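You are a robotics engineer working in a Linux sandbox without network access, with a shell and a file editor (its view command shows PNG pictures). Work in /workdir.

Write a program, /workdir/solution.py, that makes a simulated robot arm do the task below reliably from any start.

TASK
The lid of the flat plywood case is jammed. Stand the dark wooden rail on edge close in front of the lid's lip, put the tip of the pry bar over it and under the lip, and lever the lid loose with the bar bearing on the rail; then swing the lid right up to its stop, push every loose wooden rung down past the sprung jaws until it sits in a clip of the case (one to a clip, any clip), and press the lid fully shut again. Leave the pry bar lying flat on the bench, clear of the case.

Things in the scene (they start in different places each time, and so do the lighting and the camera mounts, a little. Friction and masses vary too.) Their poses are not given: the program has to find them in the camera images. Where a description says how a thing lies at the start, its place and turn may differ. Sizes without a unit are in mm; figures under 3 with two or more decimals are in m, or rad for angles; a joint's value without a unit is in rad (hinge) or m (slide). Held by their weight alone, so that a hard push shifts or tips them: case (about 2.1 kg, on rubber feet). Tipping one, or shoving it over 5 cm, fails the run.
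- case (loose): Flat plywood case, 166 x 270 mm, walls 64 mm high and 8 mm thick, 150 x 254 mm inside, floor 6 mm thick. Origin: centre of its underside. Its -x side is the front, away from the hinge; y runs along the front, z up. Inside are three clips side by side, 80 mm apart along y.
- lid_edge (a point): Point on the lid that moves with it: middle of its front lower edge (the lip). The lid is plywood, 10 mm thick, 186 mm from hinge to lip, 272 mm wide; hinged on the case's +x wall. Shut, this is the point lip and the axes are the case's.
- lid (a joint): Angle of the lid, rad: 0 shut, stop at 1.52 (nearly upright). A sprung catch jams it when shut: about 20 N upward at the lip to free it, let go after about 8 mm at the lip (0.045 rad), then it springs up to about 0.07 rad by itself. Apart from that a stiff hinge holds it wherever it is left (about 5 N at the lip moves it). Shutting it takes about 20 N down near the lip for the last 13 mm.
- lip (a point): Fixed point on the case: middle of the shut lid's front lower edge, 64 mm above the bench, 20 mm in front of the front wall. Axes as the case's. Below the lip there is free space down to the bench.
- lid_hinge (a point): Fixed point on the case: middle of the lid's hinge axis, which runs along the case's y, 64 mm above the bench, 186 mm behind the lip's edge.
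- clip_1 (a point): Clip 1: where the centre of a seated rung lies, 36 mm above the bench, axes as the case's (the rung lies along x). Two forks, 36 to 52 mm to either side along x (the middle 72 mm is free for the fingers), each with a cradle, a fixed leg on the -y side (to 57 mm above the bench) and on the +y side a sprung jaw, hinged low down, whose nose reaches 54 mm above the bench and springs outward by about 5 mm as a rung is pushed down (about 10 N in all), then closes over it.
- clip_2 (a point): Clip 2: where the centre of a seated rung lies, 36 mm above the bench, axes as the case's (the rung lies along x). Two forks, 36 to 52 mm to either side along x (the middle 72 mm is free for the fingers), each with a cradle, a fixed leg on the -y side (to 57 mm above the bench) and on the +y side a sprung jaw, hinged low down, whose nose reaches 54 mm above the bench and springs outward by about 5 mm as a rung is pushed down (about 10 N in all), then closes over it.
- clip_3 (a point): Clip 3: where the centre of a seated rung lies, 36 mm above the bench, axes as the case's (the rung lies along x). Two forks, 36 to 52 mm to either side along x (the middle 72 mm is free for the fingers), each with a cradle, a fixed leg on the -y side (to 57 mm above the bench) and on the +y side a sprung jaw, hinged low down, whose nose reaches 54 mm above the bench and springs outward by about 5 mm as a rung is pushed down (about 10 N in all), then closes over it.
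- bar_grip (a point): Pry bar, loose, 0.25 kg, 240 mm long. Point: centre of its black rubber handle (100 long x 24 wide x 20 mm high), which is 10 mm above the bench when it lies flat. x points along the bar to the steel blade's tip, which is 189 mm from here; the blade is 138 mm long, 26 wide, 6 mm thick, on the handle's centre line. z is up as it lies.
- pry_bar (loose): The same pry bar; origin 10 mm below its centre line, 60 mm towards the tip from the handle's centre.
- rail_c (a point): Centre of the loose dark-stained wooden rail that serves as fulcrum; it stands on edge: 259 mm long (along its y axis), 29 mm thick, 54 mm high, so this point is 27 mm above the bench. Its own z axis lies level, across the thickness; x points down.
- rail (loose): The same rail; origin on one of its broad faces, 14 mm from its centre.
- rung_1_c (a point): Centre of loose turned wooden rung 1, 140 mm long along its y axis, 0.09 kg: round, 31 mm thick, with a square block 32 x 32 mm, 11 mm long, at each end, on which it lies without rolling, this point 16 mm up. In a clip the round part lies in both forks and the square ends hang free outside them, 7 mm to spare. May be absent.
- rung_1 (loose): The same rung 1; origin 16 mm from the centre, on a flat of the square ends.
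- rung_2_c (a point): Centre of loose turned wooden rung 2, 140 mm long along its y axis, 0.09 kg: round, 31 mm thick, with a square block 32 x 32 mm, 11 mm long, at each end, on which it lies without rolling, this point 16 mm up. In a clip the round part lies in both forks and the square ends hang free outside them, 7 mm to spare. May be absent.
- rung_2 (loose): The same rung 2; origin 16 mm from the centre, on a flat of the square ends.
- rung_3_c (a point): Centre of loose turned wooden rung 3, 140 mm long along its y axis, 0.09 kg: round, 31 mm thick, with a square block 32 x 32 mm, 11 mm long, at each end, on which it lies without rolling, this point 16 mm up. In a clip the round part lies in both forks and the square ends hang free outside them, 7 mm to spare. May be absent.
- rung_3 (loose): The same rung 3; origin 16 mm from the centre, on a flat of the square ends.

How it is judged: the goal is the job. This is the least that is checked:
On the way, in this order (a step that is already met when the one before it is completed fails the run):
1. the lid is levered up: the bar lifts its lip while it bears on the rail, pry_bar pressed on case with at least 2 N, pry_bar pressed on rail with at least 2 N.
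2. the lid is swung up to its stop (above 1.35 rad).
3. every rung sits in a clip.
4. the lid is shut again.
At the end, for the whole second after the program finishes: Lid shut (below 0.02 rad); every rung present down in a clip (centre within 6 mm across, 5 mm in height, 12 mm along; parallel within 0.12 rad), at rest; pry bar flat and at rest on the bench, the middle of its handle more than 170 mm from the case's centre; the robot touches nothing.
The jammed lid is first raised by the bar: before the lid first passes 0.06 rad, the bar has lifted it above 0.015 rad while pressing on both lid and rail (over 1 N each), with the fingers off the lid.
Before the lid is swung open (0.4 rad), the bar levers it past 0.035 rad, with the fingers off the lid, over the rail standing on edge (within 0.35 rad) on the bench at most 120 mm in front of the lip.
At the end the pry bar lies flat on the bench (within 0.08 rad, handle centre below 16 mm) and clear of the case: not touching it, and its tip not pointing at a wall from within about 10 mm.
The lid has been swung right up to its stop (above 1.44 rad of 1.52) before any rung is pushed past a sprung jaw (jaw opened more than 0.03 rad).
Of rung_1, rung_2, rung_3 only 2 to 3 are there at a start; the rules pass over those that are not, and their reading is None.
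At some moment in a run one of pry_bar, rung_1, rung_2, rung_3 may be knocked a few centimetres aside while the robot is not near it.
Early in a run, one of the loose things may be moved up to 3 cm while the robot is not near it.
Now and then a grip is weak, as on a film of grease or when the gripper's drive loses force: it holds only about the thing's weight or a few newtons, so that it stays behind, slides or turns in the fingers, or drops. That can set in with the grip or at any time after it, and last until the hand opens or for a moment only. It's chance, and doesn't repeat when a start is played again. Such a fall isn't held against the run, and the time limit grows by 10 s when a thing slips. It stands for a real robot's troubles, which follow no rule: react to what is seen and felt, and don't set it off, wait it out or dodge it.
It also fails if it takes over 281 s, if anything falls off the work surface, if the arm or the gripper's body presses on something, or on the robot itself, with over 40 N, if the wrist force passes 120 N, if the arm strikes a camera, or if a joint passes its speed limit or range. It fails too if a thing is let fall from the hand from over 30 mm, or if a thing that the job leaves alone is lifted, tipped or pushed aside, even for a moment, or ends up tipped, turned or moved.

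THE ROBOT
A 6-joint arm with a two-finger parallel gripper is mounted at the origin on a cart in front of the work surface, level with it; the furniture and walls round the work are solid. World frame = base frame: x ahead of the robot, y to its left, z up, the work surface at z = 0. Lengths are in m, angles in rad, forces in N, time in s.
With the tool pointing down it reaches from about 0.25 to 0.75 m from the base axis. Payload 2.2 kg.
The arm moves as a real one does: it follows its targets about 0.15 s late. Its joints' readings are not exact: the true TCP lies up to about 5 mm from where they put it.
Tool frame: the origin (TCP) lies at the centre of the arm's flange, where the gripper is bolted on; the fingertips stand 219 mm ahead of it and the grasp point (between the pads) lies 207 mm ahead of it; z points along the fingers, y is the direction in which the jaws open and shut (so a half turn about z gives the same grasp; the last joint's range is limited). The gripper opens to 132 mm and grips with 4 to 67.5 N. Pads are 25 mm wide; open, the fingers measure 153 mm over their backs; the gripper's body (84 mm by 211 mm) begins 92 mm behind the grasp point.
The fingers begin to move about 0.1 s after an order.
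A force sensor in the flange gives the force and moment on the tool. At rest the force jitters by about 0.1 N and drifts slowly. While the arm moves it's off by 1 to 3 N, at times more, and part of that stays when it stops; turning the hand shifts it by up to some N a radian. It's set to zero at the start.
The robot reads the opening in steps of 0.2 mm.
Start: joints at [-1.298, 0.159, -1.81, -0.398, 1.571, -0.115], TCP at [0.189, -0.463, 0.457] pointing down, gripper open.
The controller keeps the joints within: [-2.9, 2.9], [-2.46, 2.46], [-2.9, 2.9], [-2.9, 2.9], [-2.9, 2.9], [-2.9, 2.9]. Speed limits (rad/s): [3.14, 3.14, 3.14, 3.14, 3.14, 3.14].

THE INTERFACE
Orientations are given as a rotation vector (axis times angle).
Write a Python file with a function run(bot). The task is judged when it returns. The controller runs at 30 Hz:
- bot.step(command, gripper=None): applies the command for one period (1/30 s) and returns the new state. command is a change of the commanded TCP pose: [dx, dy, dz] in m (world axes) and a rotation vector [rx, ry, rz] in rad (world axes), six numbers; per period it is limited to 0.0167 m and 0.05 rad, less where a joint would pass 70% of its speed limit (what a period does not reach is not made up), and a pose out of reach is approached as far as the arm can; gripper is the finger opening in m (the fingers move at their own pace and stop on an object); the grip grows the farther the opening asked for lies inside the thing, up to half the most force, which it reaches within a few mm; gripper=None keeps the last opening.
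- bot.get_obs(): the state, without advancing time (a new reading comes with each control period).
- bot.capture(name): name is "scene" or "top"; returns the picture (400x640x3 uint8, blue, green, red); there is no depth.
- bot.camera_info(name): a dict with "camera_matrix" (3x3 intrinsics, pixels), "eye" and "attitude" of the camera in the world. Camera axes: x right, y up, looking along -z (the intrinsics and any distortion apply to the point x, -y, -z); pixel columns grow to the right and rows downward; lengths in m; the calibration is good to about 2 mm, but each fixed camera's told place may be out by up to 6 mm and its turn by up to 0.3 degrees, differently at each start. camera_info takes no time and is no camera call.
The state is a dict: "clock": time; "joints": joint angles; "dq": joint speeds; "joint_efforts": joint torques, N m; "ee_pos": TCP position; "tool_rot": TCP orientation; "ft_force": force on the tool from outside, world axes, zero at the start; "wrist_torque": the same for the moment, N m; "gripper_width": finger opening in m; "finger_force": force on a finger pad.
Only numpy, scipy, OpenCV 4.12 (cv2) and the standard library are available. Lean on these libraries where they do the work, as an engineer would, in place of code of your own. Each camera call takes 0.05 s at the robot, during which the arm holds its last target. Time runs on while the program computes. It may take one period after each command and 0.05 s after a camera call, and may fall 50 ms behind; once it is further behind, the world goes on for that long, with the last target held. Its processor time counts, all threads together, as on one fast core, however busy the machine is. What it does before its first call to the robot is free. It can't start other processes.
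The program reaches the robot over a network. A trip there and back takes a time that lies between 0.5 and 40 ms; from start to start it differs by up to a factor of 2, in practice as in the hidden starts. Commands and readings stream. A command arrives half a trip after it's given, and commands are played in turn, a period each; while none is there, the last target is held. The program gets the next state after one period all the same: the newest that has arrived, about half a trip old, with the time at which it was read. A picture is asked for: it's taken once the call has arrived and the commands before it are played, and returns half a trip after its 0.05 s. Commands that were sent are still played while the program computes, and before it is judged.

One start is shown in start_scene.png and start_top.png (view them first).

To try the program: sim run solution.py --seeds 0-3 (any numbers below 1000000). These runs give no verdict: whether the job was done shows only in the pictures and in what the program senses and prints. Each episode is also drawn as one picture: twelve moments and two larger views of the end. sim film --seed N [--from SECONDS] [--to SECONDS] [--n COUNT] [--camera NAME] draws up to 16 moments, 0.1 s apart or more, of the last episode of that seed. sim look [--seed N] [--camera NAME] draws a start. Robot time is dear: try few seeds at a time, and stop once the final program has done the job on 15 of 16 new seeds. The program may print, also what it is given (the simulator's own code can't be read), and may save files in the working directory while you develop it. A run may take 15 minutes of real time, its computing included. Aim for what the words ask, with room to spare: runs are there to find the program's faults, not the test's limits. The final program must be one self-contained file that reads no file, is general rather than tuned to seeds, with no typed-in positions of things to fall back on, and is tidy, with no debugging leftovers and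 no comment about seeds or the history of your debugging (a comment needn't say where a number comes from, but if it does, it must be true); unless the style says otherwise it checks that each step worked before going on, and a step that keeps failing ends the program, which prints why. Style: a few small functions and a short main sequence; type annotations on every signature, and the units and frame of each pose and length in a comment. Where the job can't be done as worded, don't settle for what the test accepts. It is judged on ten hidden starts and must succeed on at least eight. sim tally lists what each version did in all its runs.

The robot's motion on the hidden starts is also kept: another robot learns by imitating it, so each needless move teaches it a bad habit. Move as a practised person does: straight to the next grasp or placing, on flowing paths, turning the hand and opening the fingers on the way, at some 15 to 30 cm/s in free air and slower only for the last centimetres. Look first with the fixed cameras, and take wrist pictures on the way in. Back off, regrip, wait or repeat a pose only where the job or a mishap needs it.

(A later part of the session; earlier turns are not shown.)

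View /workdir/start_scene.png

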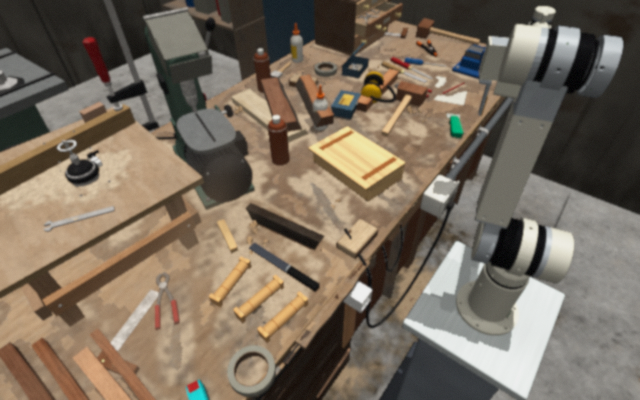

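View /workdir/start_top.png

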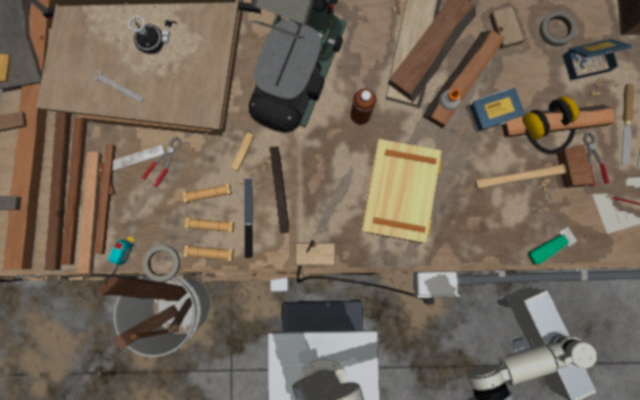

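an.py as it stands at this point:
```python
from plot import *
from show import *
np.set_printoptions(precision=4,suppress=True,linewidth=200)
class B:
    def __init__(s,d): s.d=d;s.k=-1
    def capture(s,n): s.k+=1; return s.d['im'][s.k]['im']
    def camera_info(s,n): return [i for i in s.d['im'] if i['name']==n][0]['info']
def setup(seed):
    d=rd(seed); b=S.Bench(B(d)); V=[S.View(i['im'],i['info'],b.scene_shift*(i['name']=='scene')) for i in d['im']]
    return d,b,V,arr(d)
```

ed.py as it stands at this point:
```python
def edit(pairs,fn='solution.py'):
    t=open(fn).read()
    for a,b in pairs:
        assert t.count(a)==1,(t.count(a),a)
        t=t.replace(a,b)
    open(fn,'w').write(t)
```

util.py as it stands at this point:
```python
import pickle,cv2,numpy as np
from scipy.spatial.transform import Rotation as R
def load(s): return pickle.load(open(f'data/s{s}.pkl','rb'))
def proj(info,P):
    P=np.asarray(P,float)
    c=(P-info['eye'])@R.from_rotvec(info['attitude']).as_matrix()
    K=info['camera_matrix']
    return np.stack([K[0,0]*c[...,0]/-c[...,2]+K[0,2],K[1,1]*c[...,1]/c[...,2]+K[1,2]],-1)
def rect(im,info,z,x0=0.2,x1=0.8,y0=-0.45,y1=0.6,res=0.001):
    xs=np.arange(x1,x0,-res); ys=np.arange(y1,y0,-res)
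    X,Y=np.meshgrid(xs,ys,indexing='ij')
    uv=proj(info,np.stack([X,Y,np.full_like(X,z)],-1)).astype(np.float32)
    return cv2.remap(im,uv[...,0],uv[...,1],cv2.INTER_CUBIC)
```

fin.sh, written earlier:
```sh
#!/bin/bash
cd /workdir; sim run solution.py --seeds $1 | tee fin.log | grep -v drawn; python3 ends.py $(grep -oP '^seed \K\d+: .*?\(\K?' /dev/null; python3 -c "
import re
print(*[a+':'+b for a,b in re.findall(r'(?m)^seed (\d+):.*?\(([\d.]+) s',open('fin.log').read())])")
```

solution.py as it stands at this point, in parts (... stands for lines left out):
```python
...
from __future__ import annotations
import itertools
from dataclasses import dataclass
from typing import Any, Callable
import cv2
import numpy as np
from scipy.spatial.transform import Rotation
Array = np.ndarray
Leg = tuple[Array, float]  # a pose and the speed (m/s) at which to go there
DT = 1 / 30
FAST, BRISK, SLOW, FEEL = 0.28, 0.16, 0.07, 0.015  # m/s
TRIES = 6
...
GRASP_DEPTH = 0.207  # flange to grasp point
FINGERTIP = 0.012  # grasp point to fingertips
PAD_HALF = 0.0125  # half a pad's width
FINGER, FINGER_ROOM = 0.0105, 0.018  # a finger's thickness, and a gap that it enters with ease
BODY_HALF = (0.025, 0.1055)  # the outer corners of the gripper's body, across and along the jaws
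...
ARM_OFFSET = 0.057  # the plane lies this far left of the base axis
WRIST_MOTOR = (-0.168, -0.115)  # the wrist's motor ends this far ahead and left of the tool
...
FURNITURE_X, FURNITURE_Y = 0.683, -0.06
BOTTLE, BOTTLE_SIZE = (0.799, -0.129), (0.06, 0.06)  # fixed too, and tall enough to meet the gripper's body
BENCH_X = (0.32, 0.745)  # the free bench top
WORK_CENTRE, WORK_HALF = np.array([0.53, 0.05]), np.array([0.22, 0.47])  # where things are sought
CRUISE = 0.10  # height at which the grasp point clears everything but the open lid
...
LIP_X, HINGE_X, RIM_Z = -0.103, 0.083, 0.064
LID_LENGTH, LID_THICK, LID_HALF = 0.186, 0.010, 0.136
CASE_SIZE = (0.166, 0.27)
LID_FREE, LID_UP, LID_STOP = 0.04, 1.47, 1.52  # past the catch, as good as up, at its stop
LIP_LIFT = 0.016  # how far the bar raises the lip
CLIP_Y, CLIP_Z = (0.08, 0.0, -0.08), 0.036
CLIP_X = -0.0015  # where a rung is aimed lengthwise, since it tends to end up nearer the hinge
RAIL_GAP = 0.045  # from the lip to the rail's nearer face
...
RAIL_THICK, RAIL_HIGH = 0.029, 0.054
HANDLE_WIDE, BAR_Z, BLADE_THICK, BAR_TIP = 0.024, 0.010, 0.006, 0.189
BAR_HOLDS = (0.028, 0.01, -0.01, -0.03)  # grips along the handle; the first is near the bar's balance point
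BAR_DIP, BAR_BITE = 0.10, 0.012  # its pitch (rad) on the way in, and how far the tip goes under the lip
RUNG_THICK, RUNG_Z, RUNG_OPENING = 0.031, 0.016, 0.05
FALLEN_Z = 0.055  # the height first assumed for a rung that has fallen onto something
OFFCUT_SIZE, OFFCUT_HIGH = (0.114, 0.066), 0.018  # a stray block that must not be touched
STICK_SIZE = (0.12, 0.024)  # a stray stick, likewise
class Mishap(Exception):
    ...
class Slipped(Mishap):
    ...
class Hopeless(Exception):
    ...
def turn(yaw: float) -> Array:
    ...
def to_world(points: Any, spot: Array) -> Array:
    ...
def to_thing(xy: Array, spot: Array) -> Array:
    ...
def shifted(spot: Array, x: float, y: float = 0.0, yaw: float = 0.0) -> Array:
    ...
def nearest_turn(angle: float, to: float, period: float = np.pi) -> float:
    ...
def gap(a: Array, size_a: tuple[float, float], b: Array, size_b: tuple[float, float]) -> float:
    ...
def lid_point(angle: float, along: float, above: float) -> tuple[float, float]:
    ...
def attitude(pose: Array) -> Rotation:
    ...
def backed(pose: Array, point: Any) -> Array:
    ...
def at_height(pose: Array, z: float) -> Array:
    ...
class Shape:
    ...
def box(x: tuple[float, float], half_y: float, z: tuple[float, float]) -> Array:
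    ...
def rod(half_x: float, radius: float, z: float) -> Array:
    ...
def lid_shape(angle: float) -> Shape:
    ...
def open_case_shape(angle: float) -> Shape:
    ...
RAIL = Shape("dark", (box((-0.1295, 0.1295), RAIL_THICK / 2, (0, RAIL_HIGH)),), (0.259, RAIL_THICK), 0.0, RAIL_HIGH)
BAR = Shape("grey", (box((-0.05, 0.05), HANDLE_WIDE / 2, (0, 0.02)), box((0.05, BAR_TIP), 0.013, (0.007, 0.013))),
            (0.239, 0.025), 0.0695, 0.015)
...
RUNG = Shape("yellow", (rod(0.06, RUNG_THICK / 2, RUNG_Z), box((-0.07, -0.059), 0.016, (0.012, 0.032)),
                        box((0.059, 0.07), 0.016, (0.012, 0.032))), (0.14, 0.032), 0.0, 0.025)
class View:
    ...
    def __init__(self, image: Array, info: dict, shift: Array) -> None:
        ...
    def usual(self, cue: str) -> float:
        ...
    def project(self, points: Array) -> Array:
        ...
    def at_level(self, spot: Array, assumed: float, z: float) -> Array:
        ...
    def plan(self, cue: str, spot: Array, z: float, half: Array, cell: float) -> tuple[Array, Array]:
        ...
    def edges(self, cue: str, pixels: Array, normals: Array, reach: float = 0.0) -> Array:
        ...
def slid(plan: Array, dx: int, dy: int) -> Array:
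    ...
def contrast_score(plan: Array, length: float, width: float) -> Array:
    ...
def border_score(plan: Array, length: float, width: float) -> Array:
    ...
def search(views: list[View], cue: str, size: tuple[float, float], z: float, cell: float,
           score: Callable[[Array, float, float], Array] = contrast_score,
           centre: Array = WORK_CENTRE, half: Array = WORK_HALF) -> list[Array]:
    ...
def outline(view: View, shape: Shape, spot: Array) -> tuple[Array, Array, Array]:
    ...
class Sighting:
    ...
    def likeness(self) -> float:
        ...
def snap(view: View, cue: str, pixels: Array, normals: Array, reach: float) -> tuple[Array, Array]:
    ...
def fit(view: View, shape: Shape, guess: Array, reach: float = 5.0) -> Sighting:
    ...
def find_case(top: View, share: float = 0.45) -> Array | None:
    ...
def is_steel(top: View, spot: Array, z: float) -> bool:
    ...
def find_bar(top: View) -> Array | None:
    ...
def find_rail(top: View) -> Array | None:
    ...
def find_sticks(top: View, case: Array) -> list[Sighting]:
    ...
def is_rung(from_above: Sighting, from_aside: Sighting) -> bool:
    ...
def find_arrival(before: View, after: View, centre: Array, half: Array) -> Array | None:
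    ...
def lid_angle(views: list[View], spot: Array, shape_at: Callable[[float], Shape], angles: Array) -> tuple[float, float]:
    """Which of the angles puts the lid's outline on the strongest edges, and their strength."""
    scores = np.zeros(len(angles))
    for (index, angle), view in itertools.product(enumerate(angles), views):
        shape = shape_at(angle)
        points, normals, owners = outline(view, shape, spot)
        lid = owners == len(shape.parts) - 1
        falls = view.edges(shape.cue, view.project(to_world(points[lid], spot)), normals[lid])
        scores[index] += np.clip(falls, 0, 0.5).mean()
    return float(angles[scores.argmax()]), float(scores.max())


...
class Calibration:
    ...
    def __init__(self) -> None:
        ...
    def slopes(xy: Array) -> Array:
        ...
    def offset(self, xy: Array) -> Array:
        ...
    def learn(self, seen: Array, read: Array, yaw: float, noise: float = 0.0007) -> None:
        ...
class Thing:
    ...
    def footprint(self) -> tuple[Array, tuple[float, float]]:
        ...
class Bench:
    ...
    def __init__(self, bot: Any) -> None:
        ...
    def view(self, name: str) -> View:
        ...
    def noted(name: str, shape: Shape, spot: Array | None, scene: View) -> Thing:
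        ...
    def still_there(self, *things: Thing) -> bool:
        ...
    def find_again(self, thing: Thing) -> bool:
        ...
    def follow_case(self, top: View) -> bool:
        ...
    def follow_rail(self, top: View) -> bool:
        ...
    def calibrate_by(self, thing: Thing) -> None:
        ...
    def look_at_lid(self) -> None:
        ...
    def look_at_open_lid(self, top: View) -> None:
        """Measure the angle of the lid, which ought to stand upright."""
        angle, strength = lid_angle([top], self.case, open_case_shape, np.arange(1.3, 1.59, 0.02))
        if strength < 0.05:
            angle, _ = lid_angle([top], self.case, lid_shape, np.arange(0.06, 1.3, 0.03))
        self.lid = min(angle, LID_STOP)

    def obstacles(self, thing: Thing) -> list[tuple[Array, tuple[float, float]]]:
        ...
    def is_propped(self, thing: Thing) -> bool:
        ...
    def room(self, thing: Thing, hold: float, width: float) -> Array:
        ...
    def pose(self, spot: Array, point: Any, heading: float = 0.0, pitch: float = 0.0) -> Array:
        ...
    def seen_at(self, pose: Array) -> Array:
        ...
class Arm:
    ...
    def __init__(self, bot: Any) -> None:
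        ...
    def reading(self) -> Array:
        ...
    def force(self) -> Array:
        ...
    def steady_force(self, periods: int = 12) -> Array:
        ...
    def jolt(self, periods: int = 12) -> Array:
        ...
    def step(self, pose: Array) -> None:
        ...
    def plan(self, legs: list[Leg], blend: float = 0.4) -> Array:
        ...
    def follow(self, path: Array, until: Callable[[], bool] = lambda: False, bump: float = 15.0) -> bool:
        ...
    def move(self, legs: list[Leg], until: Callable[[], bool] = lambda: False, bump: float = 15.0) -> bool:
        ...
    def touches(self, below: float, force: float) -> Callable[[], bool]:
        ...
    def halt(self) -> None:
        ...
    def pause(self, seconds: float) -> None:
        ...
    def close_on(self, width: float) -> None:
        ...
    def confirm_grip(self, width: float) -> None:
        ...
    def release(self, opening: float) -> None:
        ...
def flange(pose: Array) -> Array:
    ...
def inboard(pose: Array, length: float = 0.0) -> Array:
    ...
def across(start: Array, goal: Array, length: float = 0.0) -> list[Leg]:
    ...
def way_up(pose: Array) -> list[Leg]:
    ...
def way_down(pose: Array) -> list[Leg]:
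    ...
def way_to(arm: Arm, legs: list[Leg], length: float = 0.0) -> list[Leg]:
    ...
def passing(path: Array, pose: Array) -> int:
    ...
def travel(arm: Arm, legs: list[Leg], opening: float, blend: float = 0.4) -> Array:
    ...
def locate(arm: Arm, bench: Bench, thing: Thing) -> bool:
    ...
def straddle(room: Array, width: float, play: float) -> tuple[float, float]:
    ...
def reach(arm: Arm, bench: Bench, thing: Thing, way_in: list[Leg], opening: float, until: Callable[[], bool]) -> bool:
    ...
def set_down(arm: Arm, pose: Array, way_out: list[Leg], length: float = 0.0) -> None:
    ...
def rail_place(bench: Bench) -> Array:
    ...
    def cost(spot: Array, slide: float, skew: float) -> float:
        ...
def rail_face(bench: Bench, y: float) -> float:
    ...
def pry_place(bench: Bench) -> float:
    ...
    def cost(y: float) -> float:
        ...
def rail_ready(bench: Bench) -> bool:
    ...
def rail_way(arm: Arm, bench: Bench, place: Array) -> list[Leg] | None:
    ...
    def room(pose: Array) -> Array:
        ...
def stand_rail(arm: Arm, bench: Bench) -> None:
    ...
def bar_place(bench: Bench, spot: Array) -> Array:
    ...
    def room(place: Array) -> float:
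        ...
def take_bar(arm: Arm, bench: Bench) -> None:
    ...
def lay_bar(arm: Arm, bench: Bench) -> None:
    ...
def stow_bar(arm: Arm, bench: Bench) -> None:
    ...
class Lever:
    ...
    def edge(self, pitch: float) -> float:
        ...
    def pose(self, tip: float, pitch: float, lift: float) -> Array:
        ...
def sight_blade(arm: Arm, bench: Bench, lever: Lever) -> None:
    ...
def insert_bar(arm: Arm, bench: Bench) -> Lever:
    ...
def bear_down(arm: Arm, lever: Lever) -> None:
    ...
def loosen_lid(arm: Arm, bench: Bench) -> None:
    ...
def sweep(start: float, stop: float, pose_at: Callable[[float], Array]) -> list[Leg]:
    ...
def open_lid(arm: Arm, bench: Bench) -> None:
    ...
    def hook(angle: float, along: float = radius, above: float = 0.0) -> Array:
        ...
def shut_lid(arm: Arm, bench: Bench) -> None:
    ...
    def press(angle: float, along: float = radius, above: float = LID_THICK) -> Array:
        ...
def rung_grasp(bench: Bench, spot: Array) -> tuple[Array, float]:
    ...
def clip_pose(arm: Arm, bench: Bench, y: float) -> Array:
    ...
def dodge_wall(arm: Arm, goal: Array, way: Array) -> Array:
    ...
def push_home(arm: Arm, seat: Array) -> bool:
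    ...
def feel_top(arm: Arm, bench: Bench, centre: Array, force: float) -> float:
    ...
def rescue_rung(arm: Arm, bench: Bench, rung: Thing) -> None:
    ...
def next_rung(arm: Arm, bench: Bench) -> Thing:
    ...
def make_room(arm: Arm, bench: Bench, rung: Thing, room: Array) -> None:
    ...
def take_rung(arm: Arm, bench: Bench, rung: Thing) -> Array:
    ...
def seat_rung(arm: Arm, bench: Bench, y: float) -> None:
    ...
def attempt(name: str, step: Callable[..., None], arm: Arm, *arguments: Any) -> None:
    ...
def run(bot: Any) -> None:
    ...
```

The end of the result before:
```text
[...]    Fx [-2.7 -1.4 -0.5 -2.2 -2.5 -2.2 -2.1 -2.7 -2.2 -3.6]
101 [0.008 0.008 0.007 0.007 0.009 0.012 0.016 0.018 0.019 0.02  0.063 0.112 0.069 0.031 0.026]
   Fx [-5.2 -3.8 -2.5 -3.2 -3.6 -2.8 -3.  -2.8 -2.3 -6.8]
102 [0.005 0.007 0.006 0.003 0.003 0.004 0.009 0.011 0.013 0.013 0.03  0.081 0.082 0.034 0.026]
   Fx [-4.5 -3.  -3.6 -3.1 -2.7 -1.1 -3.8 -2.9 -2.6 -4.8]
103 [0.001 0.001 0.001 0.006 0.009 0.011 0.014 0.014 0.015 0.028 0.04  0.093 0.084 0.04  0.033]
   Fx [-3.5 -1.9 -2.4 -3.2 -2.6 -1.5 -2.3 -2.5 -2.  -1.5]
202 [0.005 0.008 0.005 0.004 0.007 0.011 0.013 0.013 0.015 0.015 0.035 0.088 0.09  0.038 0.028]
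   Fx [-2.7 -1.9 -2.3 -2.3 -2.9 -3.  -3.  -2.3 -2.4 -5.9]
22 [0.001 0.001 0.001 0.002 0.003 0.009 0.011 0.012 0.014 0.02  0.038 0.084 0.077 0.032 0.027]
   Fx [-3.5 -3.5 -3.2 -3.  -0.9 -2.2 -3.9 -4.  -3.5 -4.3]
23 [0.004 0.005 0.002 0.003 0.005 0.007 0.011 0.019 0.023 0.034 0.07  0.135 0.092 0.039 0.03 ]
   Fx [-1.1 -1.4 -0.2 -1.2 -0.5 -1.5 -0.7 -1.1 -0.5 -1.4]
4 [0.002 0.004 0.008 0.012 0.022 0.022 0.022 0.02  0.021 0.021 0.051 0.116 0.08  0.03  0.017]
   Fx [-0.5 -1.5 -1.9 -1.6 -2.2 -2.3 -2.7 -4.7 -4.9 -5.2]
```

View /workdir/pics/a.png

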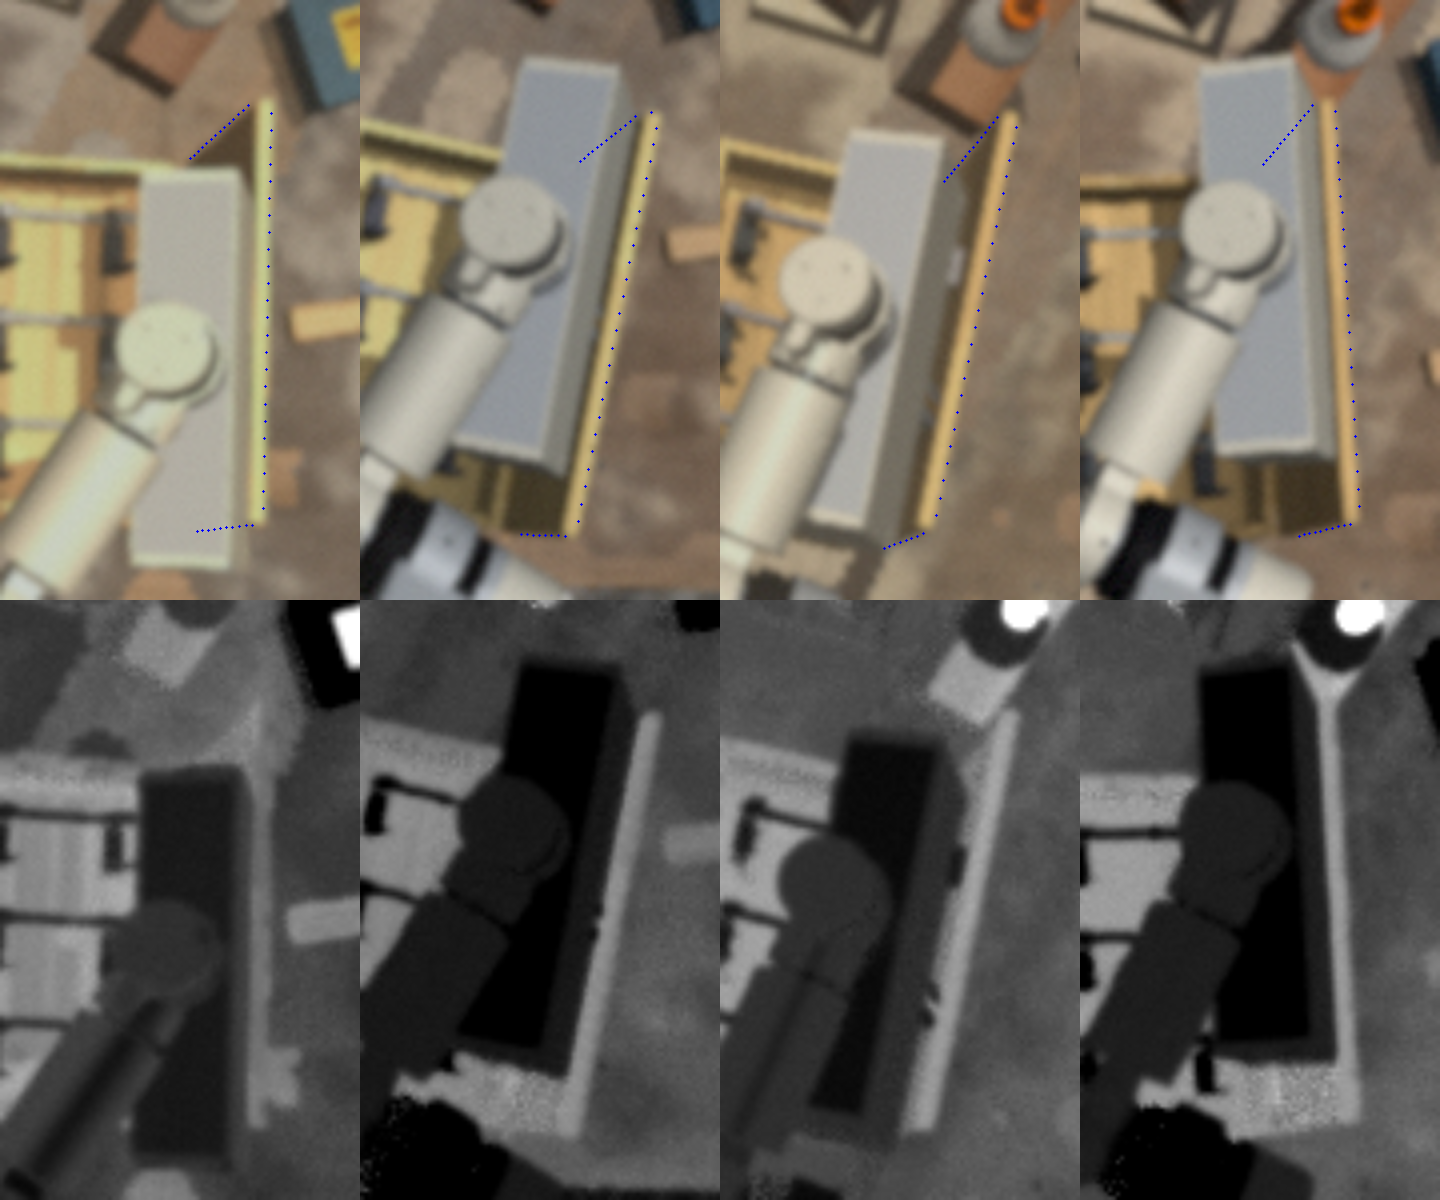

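```bash
cd /workdir && cat > t24.py <<'E'
from an import *
import glob,re,util,dataclasses
from solution import *
np.set_printoptions(precision=3,linewidth=220)
def edge(cue):
    def f(a):
        c=[lid_point(a,LID_LENGTH,ab) for ab in (0,LID_THICK)]
        return Shape(cue,(np.array([(x,y,z) for x,z in c for y in (-LID_HALF,LID_HALF)]),),CASE_SIZE,0,RIM_Z)
    return f
M={'y':open_case_shape,'w':lambda a:dataclasses.replace(open_case_shape(a),cue='wood'),'edge w':edge('wood'),'edge l':edge('light')}
ang=np.arange(1.3,1.59,.02); P={m:[] for m in M}; N={m:[] for m in M}
for s in (703,21,100,101,102,103,202,22,23,4,307):
    d,b,V,A=setup(s); c=b.case+([.019,-.003,0] if s==307 else 0)
    ks=[k for k,i in enumerate(d['im']) if i['name']=='top' and i['obs']['clock']>10 and i['obs']['ee_pos'][2]>.4][:1]
    ks+=[k for k,i in enumerate(d['im']) if i['name']=='top' and k>ks[0] and i['obs']['ee_pos'][2]<.24][:2]
    for k in ks:
        for m,f in M.items():
            sc=np.array([lid_angle([V[k]],c,f,np.array([a]))[1] for a in ang]); P[m].append([ang[sc.argmax()],sc.max(),sc[:8].max()/sc.max()])
for s in range(48):
    d=util.load(s); v=View(d['top'][0],d['top_info'],np.zeros(3)); c=find_case(v)
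    for m,f in M.items(): N[m].append(lid_angle([v],c,f,ang)[1])
for m in M: p=np.array(P[m]); print(m,'min',p.min(0),'max',p.max(0),'703',p[0],'shut max',np.max(N[m]).round(3))
E
python3 t24.py
```

```text
y min [1.52  0.049 0.102] max [1.54  0.17  0.255] 703 [1.54  0.049 0.124] shut max 0.099
w min [1.52  0.188 0.032] max [1.52  0.298 0.475] 703 [1.52  0.239 0.217] shut max 0.132
edge w min [1.52  0.26  0.031] max [1.52  0.491 0.681] 703 [1.52  0.438 0.141] shut max 0.193
edge l min [1.32  0.237 0.098] max [1.52  0.407 1.   ] 703 [1.52  0.273 0.304] shut max 0.178
```

```bash
cd /workdir && python3 - <<'E'
from ed import edit
edit([
("falls = view.edges(shape.cue, view.project(to_world(points[lid], spot)), normals[lid])","falls = view.edges(\"wood\", view.project(to_world(points[lid], spot)), normals[lid])"),
("        if strength < 0.05:\n","        if strength < 0.09:\n"),
])
E
python3 - <<'E'
from util import *
from solution import *
np.set_printoptions(precision=2,suppress=True,linewidth=200)
ang=np.arange(1.3,1.59,.02); o=[]
for s in range(48):
    d=load(s); v=View(d['top'][0],d['top_info'],np.zeros(3)); c=find_case(v); o.append([*lid_angle([v],c,open_case_shape,ang),lid_angle([v],c,lid_shape,np.array([0.]))[1],np.median(v.plan('wood',c,.074,np.array([.06,.06]),.004)[0])-v.usual('wood')])
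o=np.array(o); print('shut lids passing as open',((o[:,0]>1.47)&(o[:,1]>.09)).sum()); print(np.sort(o[:,2])); print(np.sort(o[:,3]))
from an import setup
for s in (703,21,100,101,102,103,202,22,23,4):
    d,b,V,A=setup(s); print(s,'%.2f'%lid_angle([V[0]],b.case,lid_shape,np.array([0.]))[1],end='; ')
E
```

```text
shut lids passing as open 0
[0.21 0.21 0.23 0.24 0.24 0.26 0.26 0.27 0.27 0.27 0.28 0.28 0.29 0.29 0.3  0.3  0.3  0.3  0.31 0.31 0.32 0.32 0.33 0.34 0.35 0.35 0.36 0.36 0.36 0.37 0.37 0.38 0.38 0.38 0.39 0.39 0.39 0.39 0.4
 0.4  0.41 0.42 0.42 0.42 0.44 0.45 0.45 0.46]
[0.3  0.32 0.35 0.37 0.37 0.38 0.39 0.39 0.4  0.41 0.44 0.44 0.44 0.46 0.47 0.47 0.48 0.48 0.48 0.49 0.49 0.49 0.49 0.5  0.52 0.52 0.53 0.53 0.53 0.54 0.54 0.57 0.58 0.59 0.6  0.6  0.6  0.61 0.63
 0.63 0.66 0.67 0.67 0.68 0.75 0.75 0.78 0.79]
703 0.43; 21 0.39; 100 0.37; 101 0.35; 102 0.26; 103 0.42; 202 0.23; 22 0.46; 23 0.36; 4 0.45;
```

```bash
cd /workdir && md5sum solution.py; ./fin.sh 703,800-803
```

View /workdir/pics/a.png

```text
12bfab18a4c74fa1ed30586edde4d485  solution.py
seed 703: ran (53.96 s, 0.5 s of it while the program computed)
  peaks (forces smoothed over 0.04 s; joint_speed as a share of its limit): {'wrist_N': 48.05, 'joint_speed': 0.39}
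seed 800: ran (50.38 s, 0.49 s of it while the program computed)
  peaks (forces smoothed over 0.04 s; joint_speed as a share of its limit): {'wrist_N': 49.93, 'joint_speed': 0.37}
seed 801: ran (52.18 s, 0.5 s of it while the program computed)
  peaks (forces smoothed over 0.04 s; joint_speed as a share of its limit): {'wrist_N': 42.53, 'joint_speed': 0.34}
seed 802: ran (65.98 s, 0.48 s of it while the program computed)
  peaks (forces smoothed over 0.04 s; joint_speed as a share of its limit): {'wrist_N': 38.08, 'joint_speed': 0.53}
seed 803: ran (49.88 s, 0.41 s of it while the program computed)
  peaks (forces smoothed over 0.04 s; joint_speed as a share of its limit): {'wrist_N': 47.76, 'joint_speed': 0.42}
5 run
```

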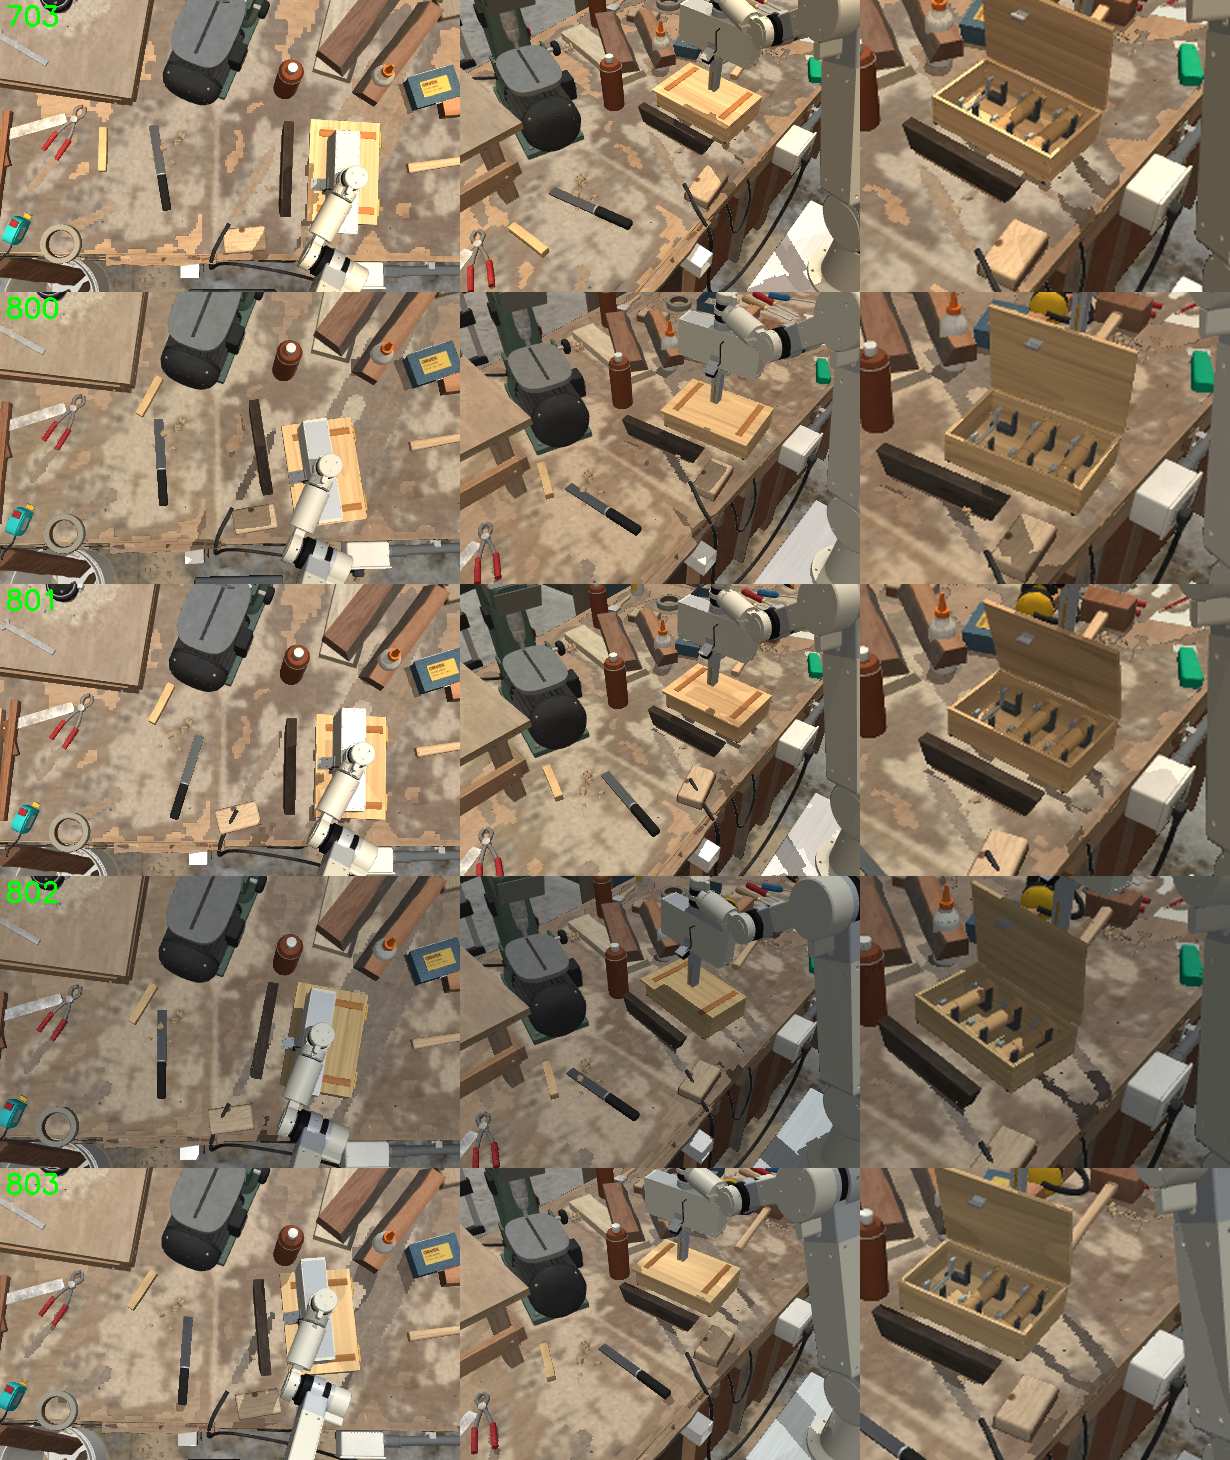

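```bash
cd /workdir && sim film --seed 802 --from 30 --to 60 --n 16 --camera scene; cp pics/$(ls -t pics | head -1) pics/b.png; ./fin.sh 804-807
```

View /workdir/pics/a.png

View /workdir/pics/b.png

```text
picture: /workdir/pics/part_40_802.png
seed 804: ran (61.09 s, 0.47 s of it while the program computed)
  peaks (forces smoothed over 0.04 s; joint_speed as a share of its limit): {'wrist_N': 49.94, 'joint_speed': 0.54}
seed 805: ran (66.93 s, 0.95 s of it while the program computed)
  peaks (forces smoothed over 0.04 s; joint_speed as a share of its limit): {'wrist_N': 40.92, 'joint_speed': 0.44}
  printed:
    loosening the lid: the thing slipped out of the fingers
    seating a rung: the thing slipped out of the fingers
seed 806: ran (52.72 s, 0.48 s of it while the program computed)
  peaks (forces smoothed over 0.04 s; joint_speed as a share of its limit): {'wrist_N': 40.18, 'joint_speed': 0.48}
seed 807: ran (61.58 s, 0.47 s of it while the program computed)
  peaks (forces smoothed over 0.04 s; joint_speed as a share of its limit): {'wrist_N': 48.6, 'joint_speed': 0.38}
4 run
```

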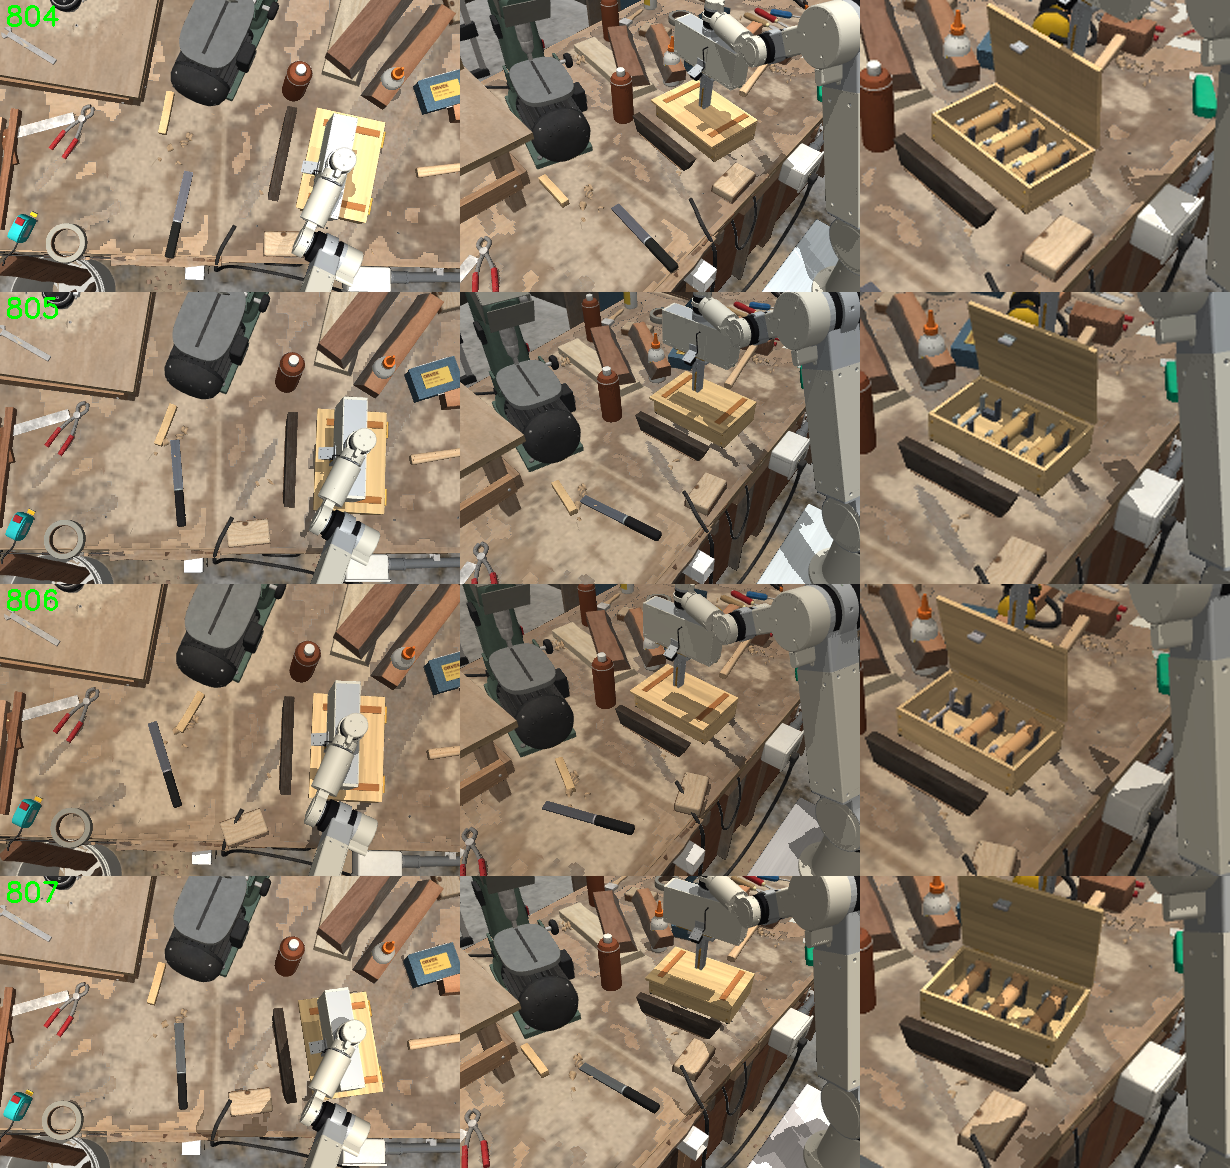

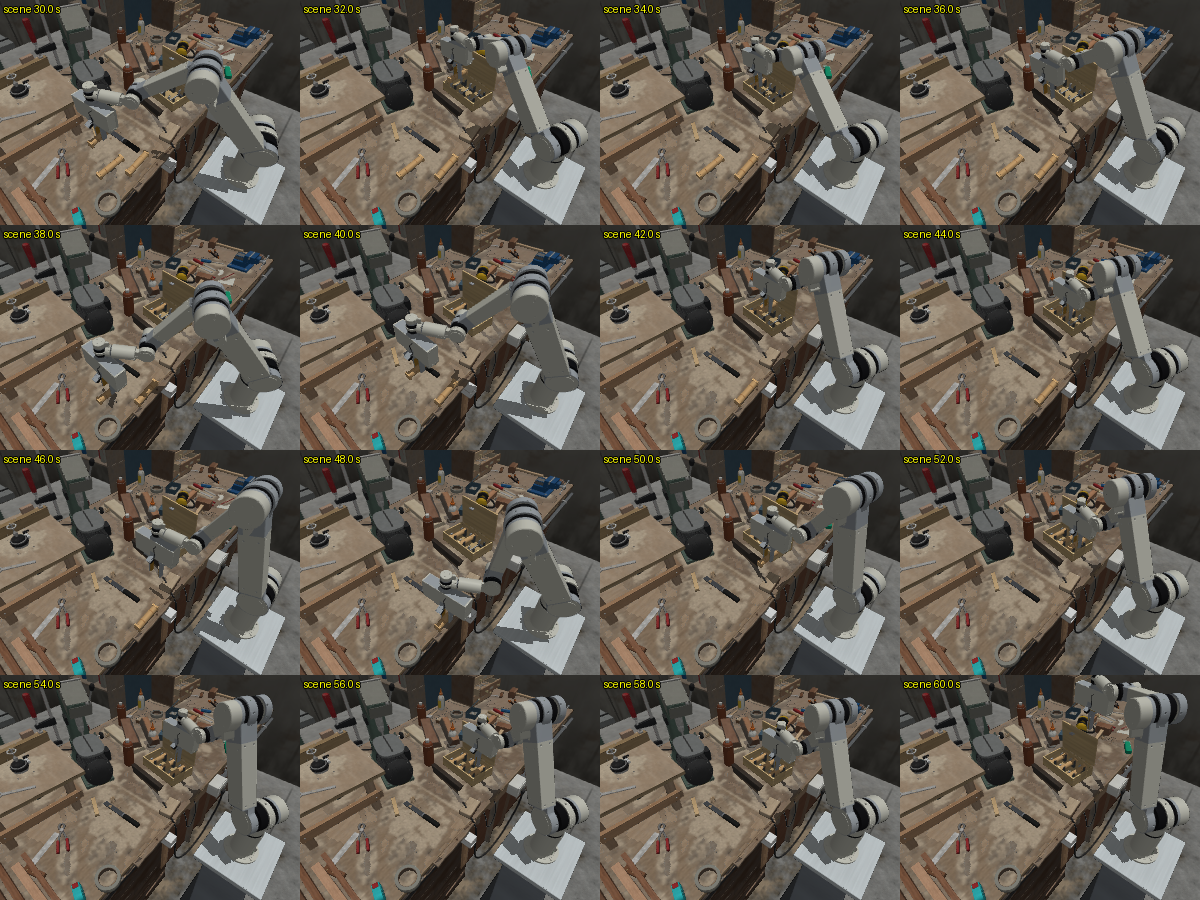

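```bash
cd /workdir && ./fin.sh 808-811; sim tally | tail -1
```

View /workdir/pics/a.png

```text
seed 808: ran (64.42 s, 0.58 s of it while the program computed)
  peaks (forces smoothed over 0.04 s; joint_speed as a share of its limit): {'wrist_N': 36.81, 'joint_speed': 0.48}
  printed:
    seating a rung: the rung has moved
seed 809: ran (50.01 s, 0.4 s of it while the program computed)
  peaks (forces smoothed over 0.04 s; joint_speed as a share of its limit): {'wrist_N': 37.14, 'joint_speed': 0.48}
seed 810: ran (63.9 s, 0.56 s of it while the program computed)
  peaks (forces smoothed over 0.04 s; joint_speed as a share of its limit): {'wrist_N': 50.22, 'joint_speed': 0.48}
  printed:
    seating a rung: the thing slipped out of the fingers
seed 811: ran (66.79 s, 0.5 s of it while the program computed)
  peaks (forces smoothed over 0.04 s; joint_speed as a share of its limit): {'wrist_N': 40.36, 'joint_speed': 0.41}
  printed:
    shutting the lid: the lid is not shut
    shutting the lid: the lid is not shut
    shutting the lid: the lid is not shut
    shutting the lid: the lid is not shut
    shutting the lid: the lid is not shut
    shutting the lid: the lid is not shut
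    stopped: shutting the lid failed 6 times
4 run
version 20, solution.py as it stands: 13 runs, on seeds 703,800-811; peak wrist force 50 N, highest fall 0 mm, largest shift of a thing to be left alone 0 mm
```

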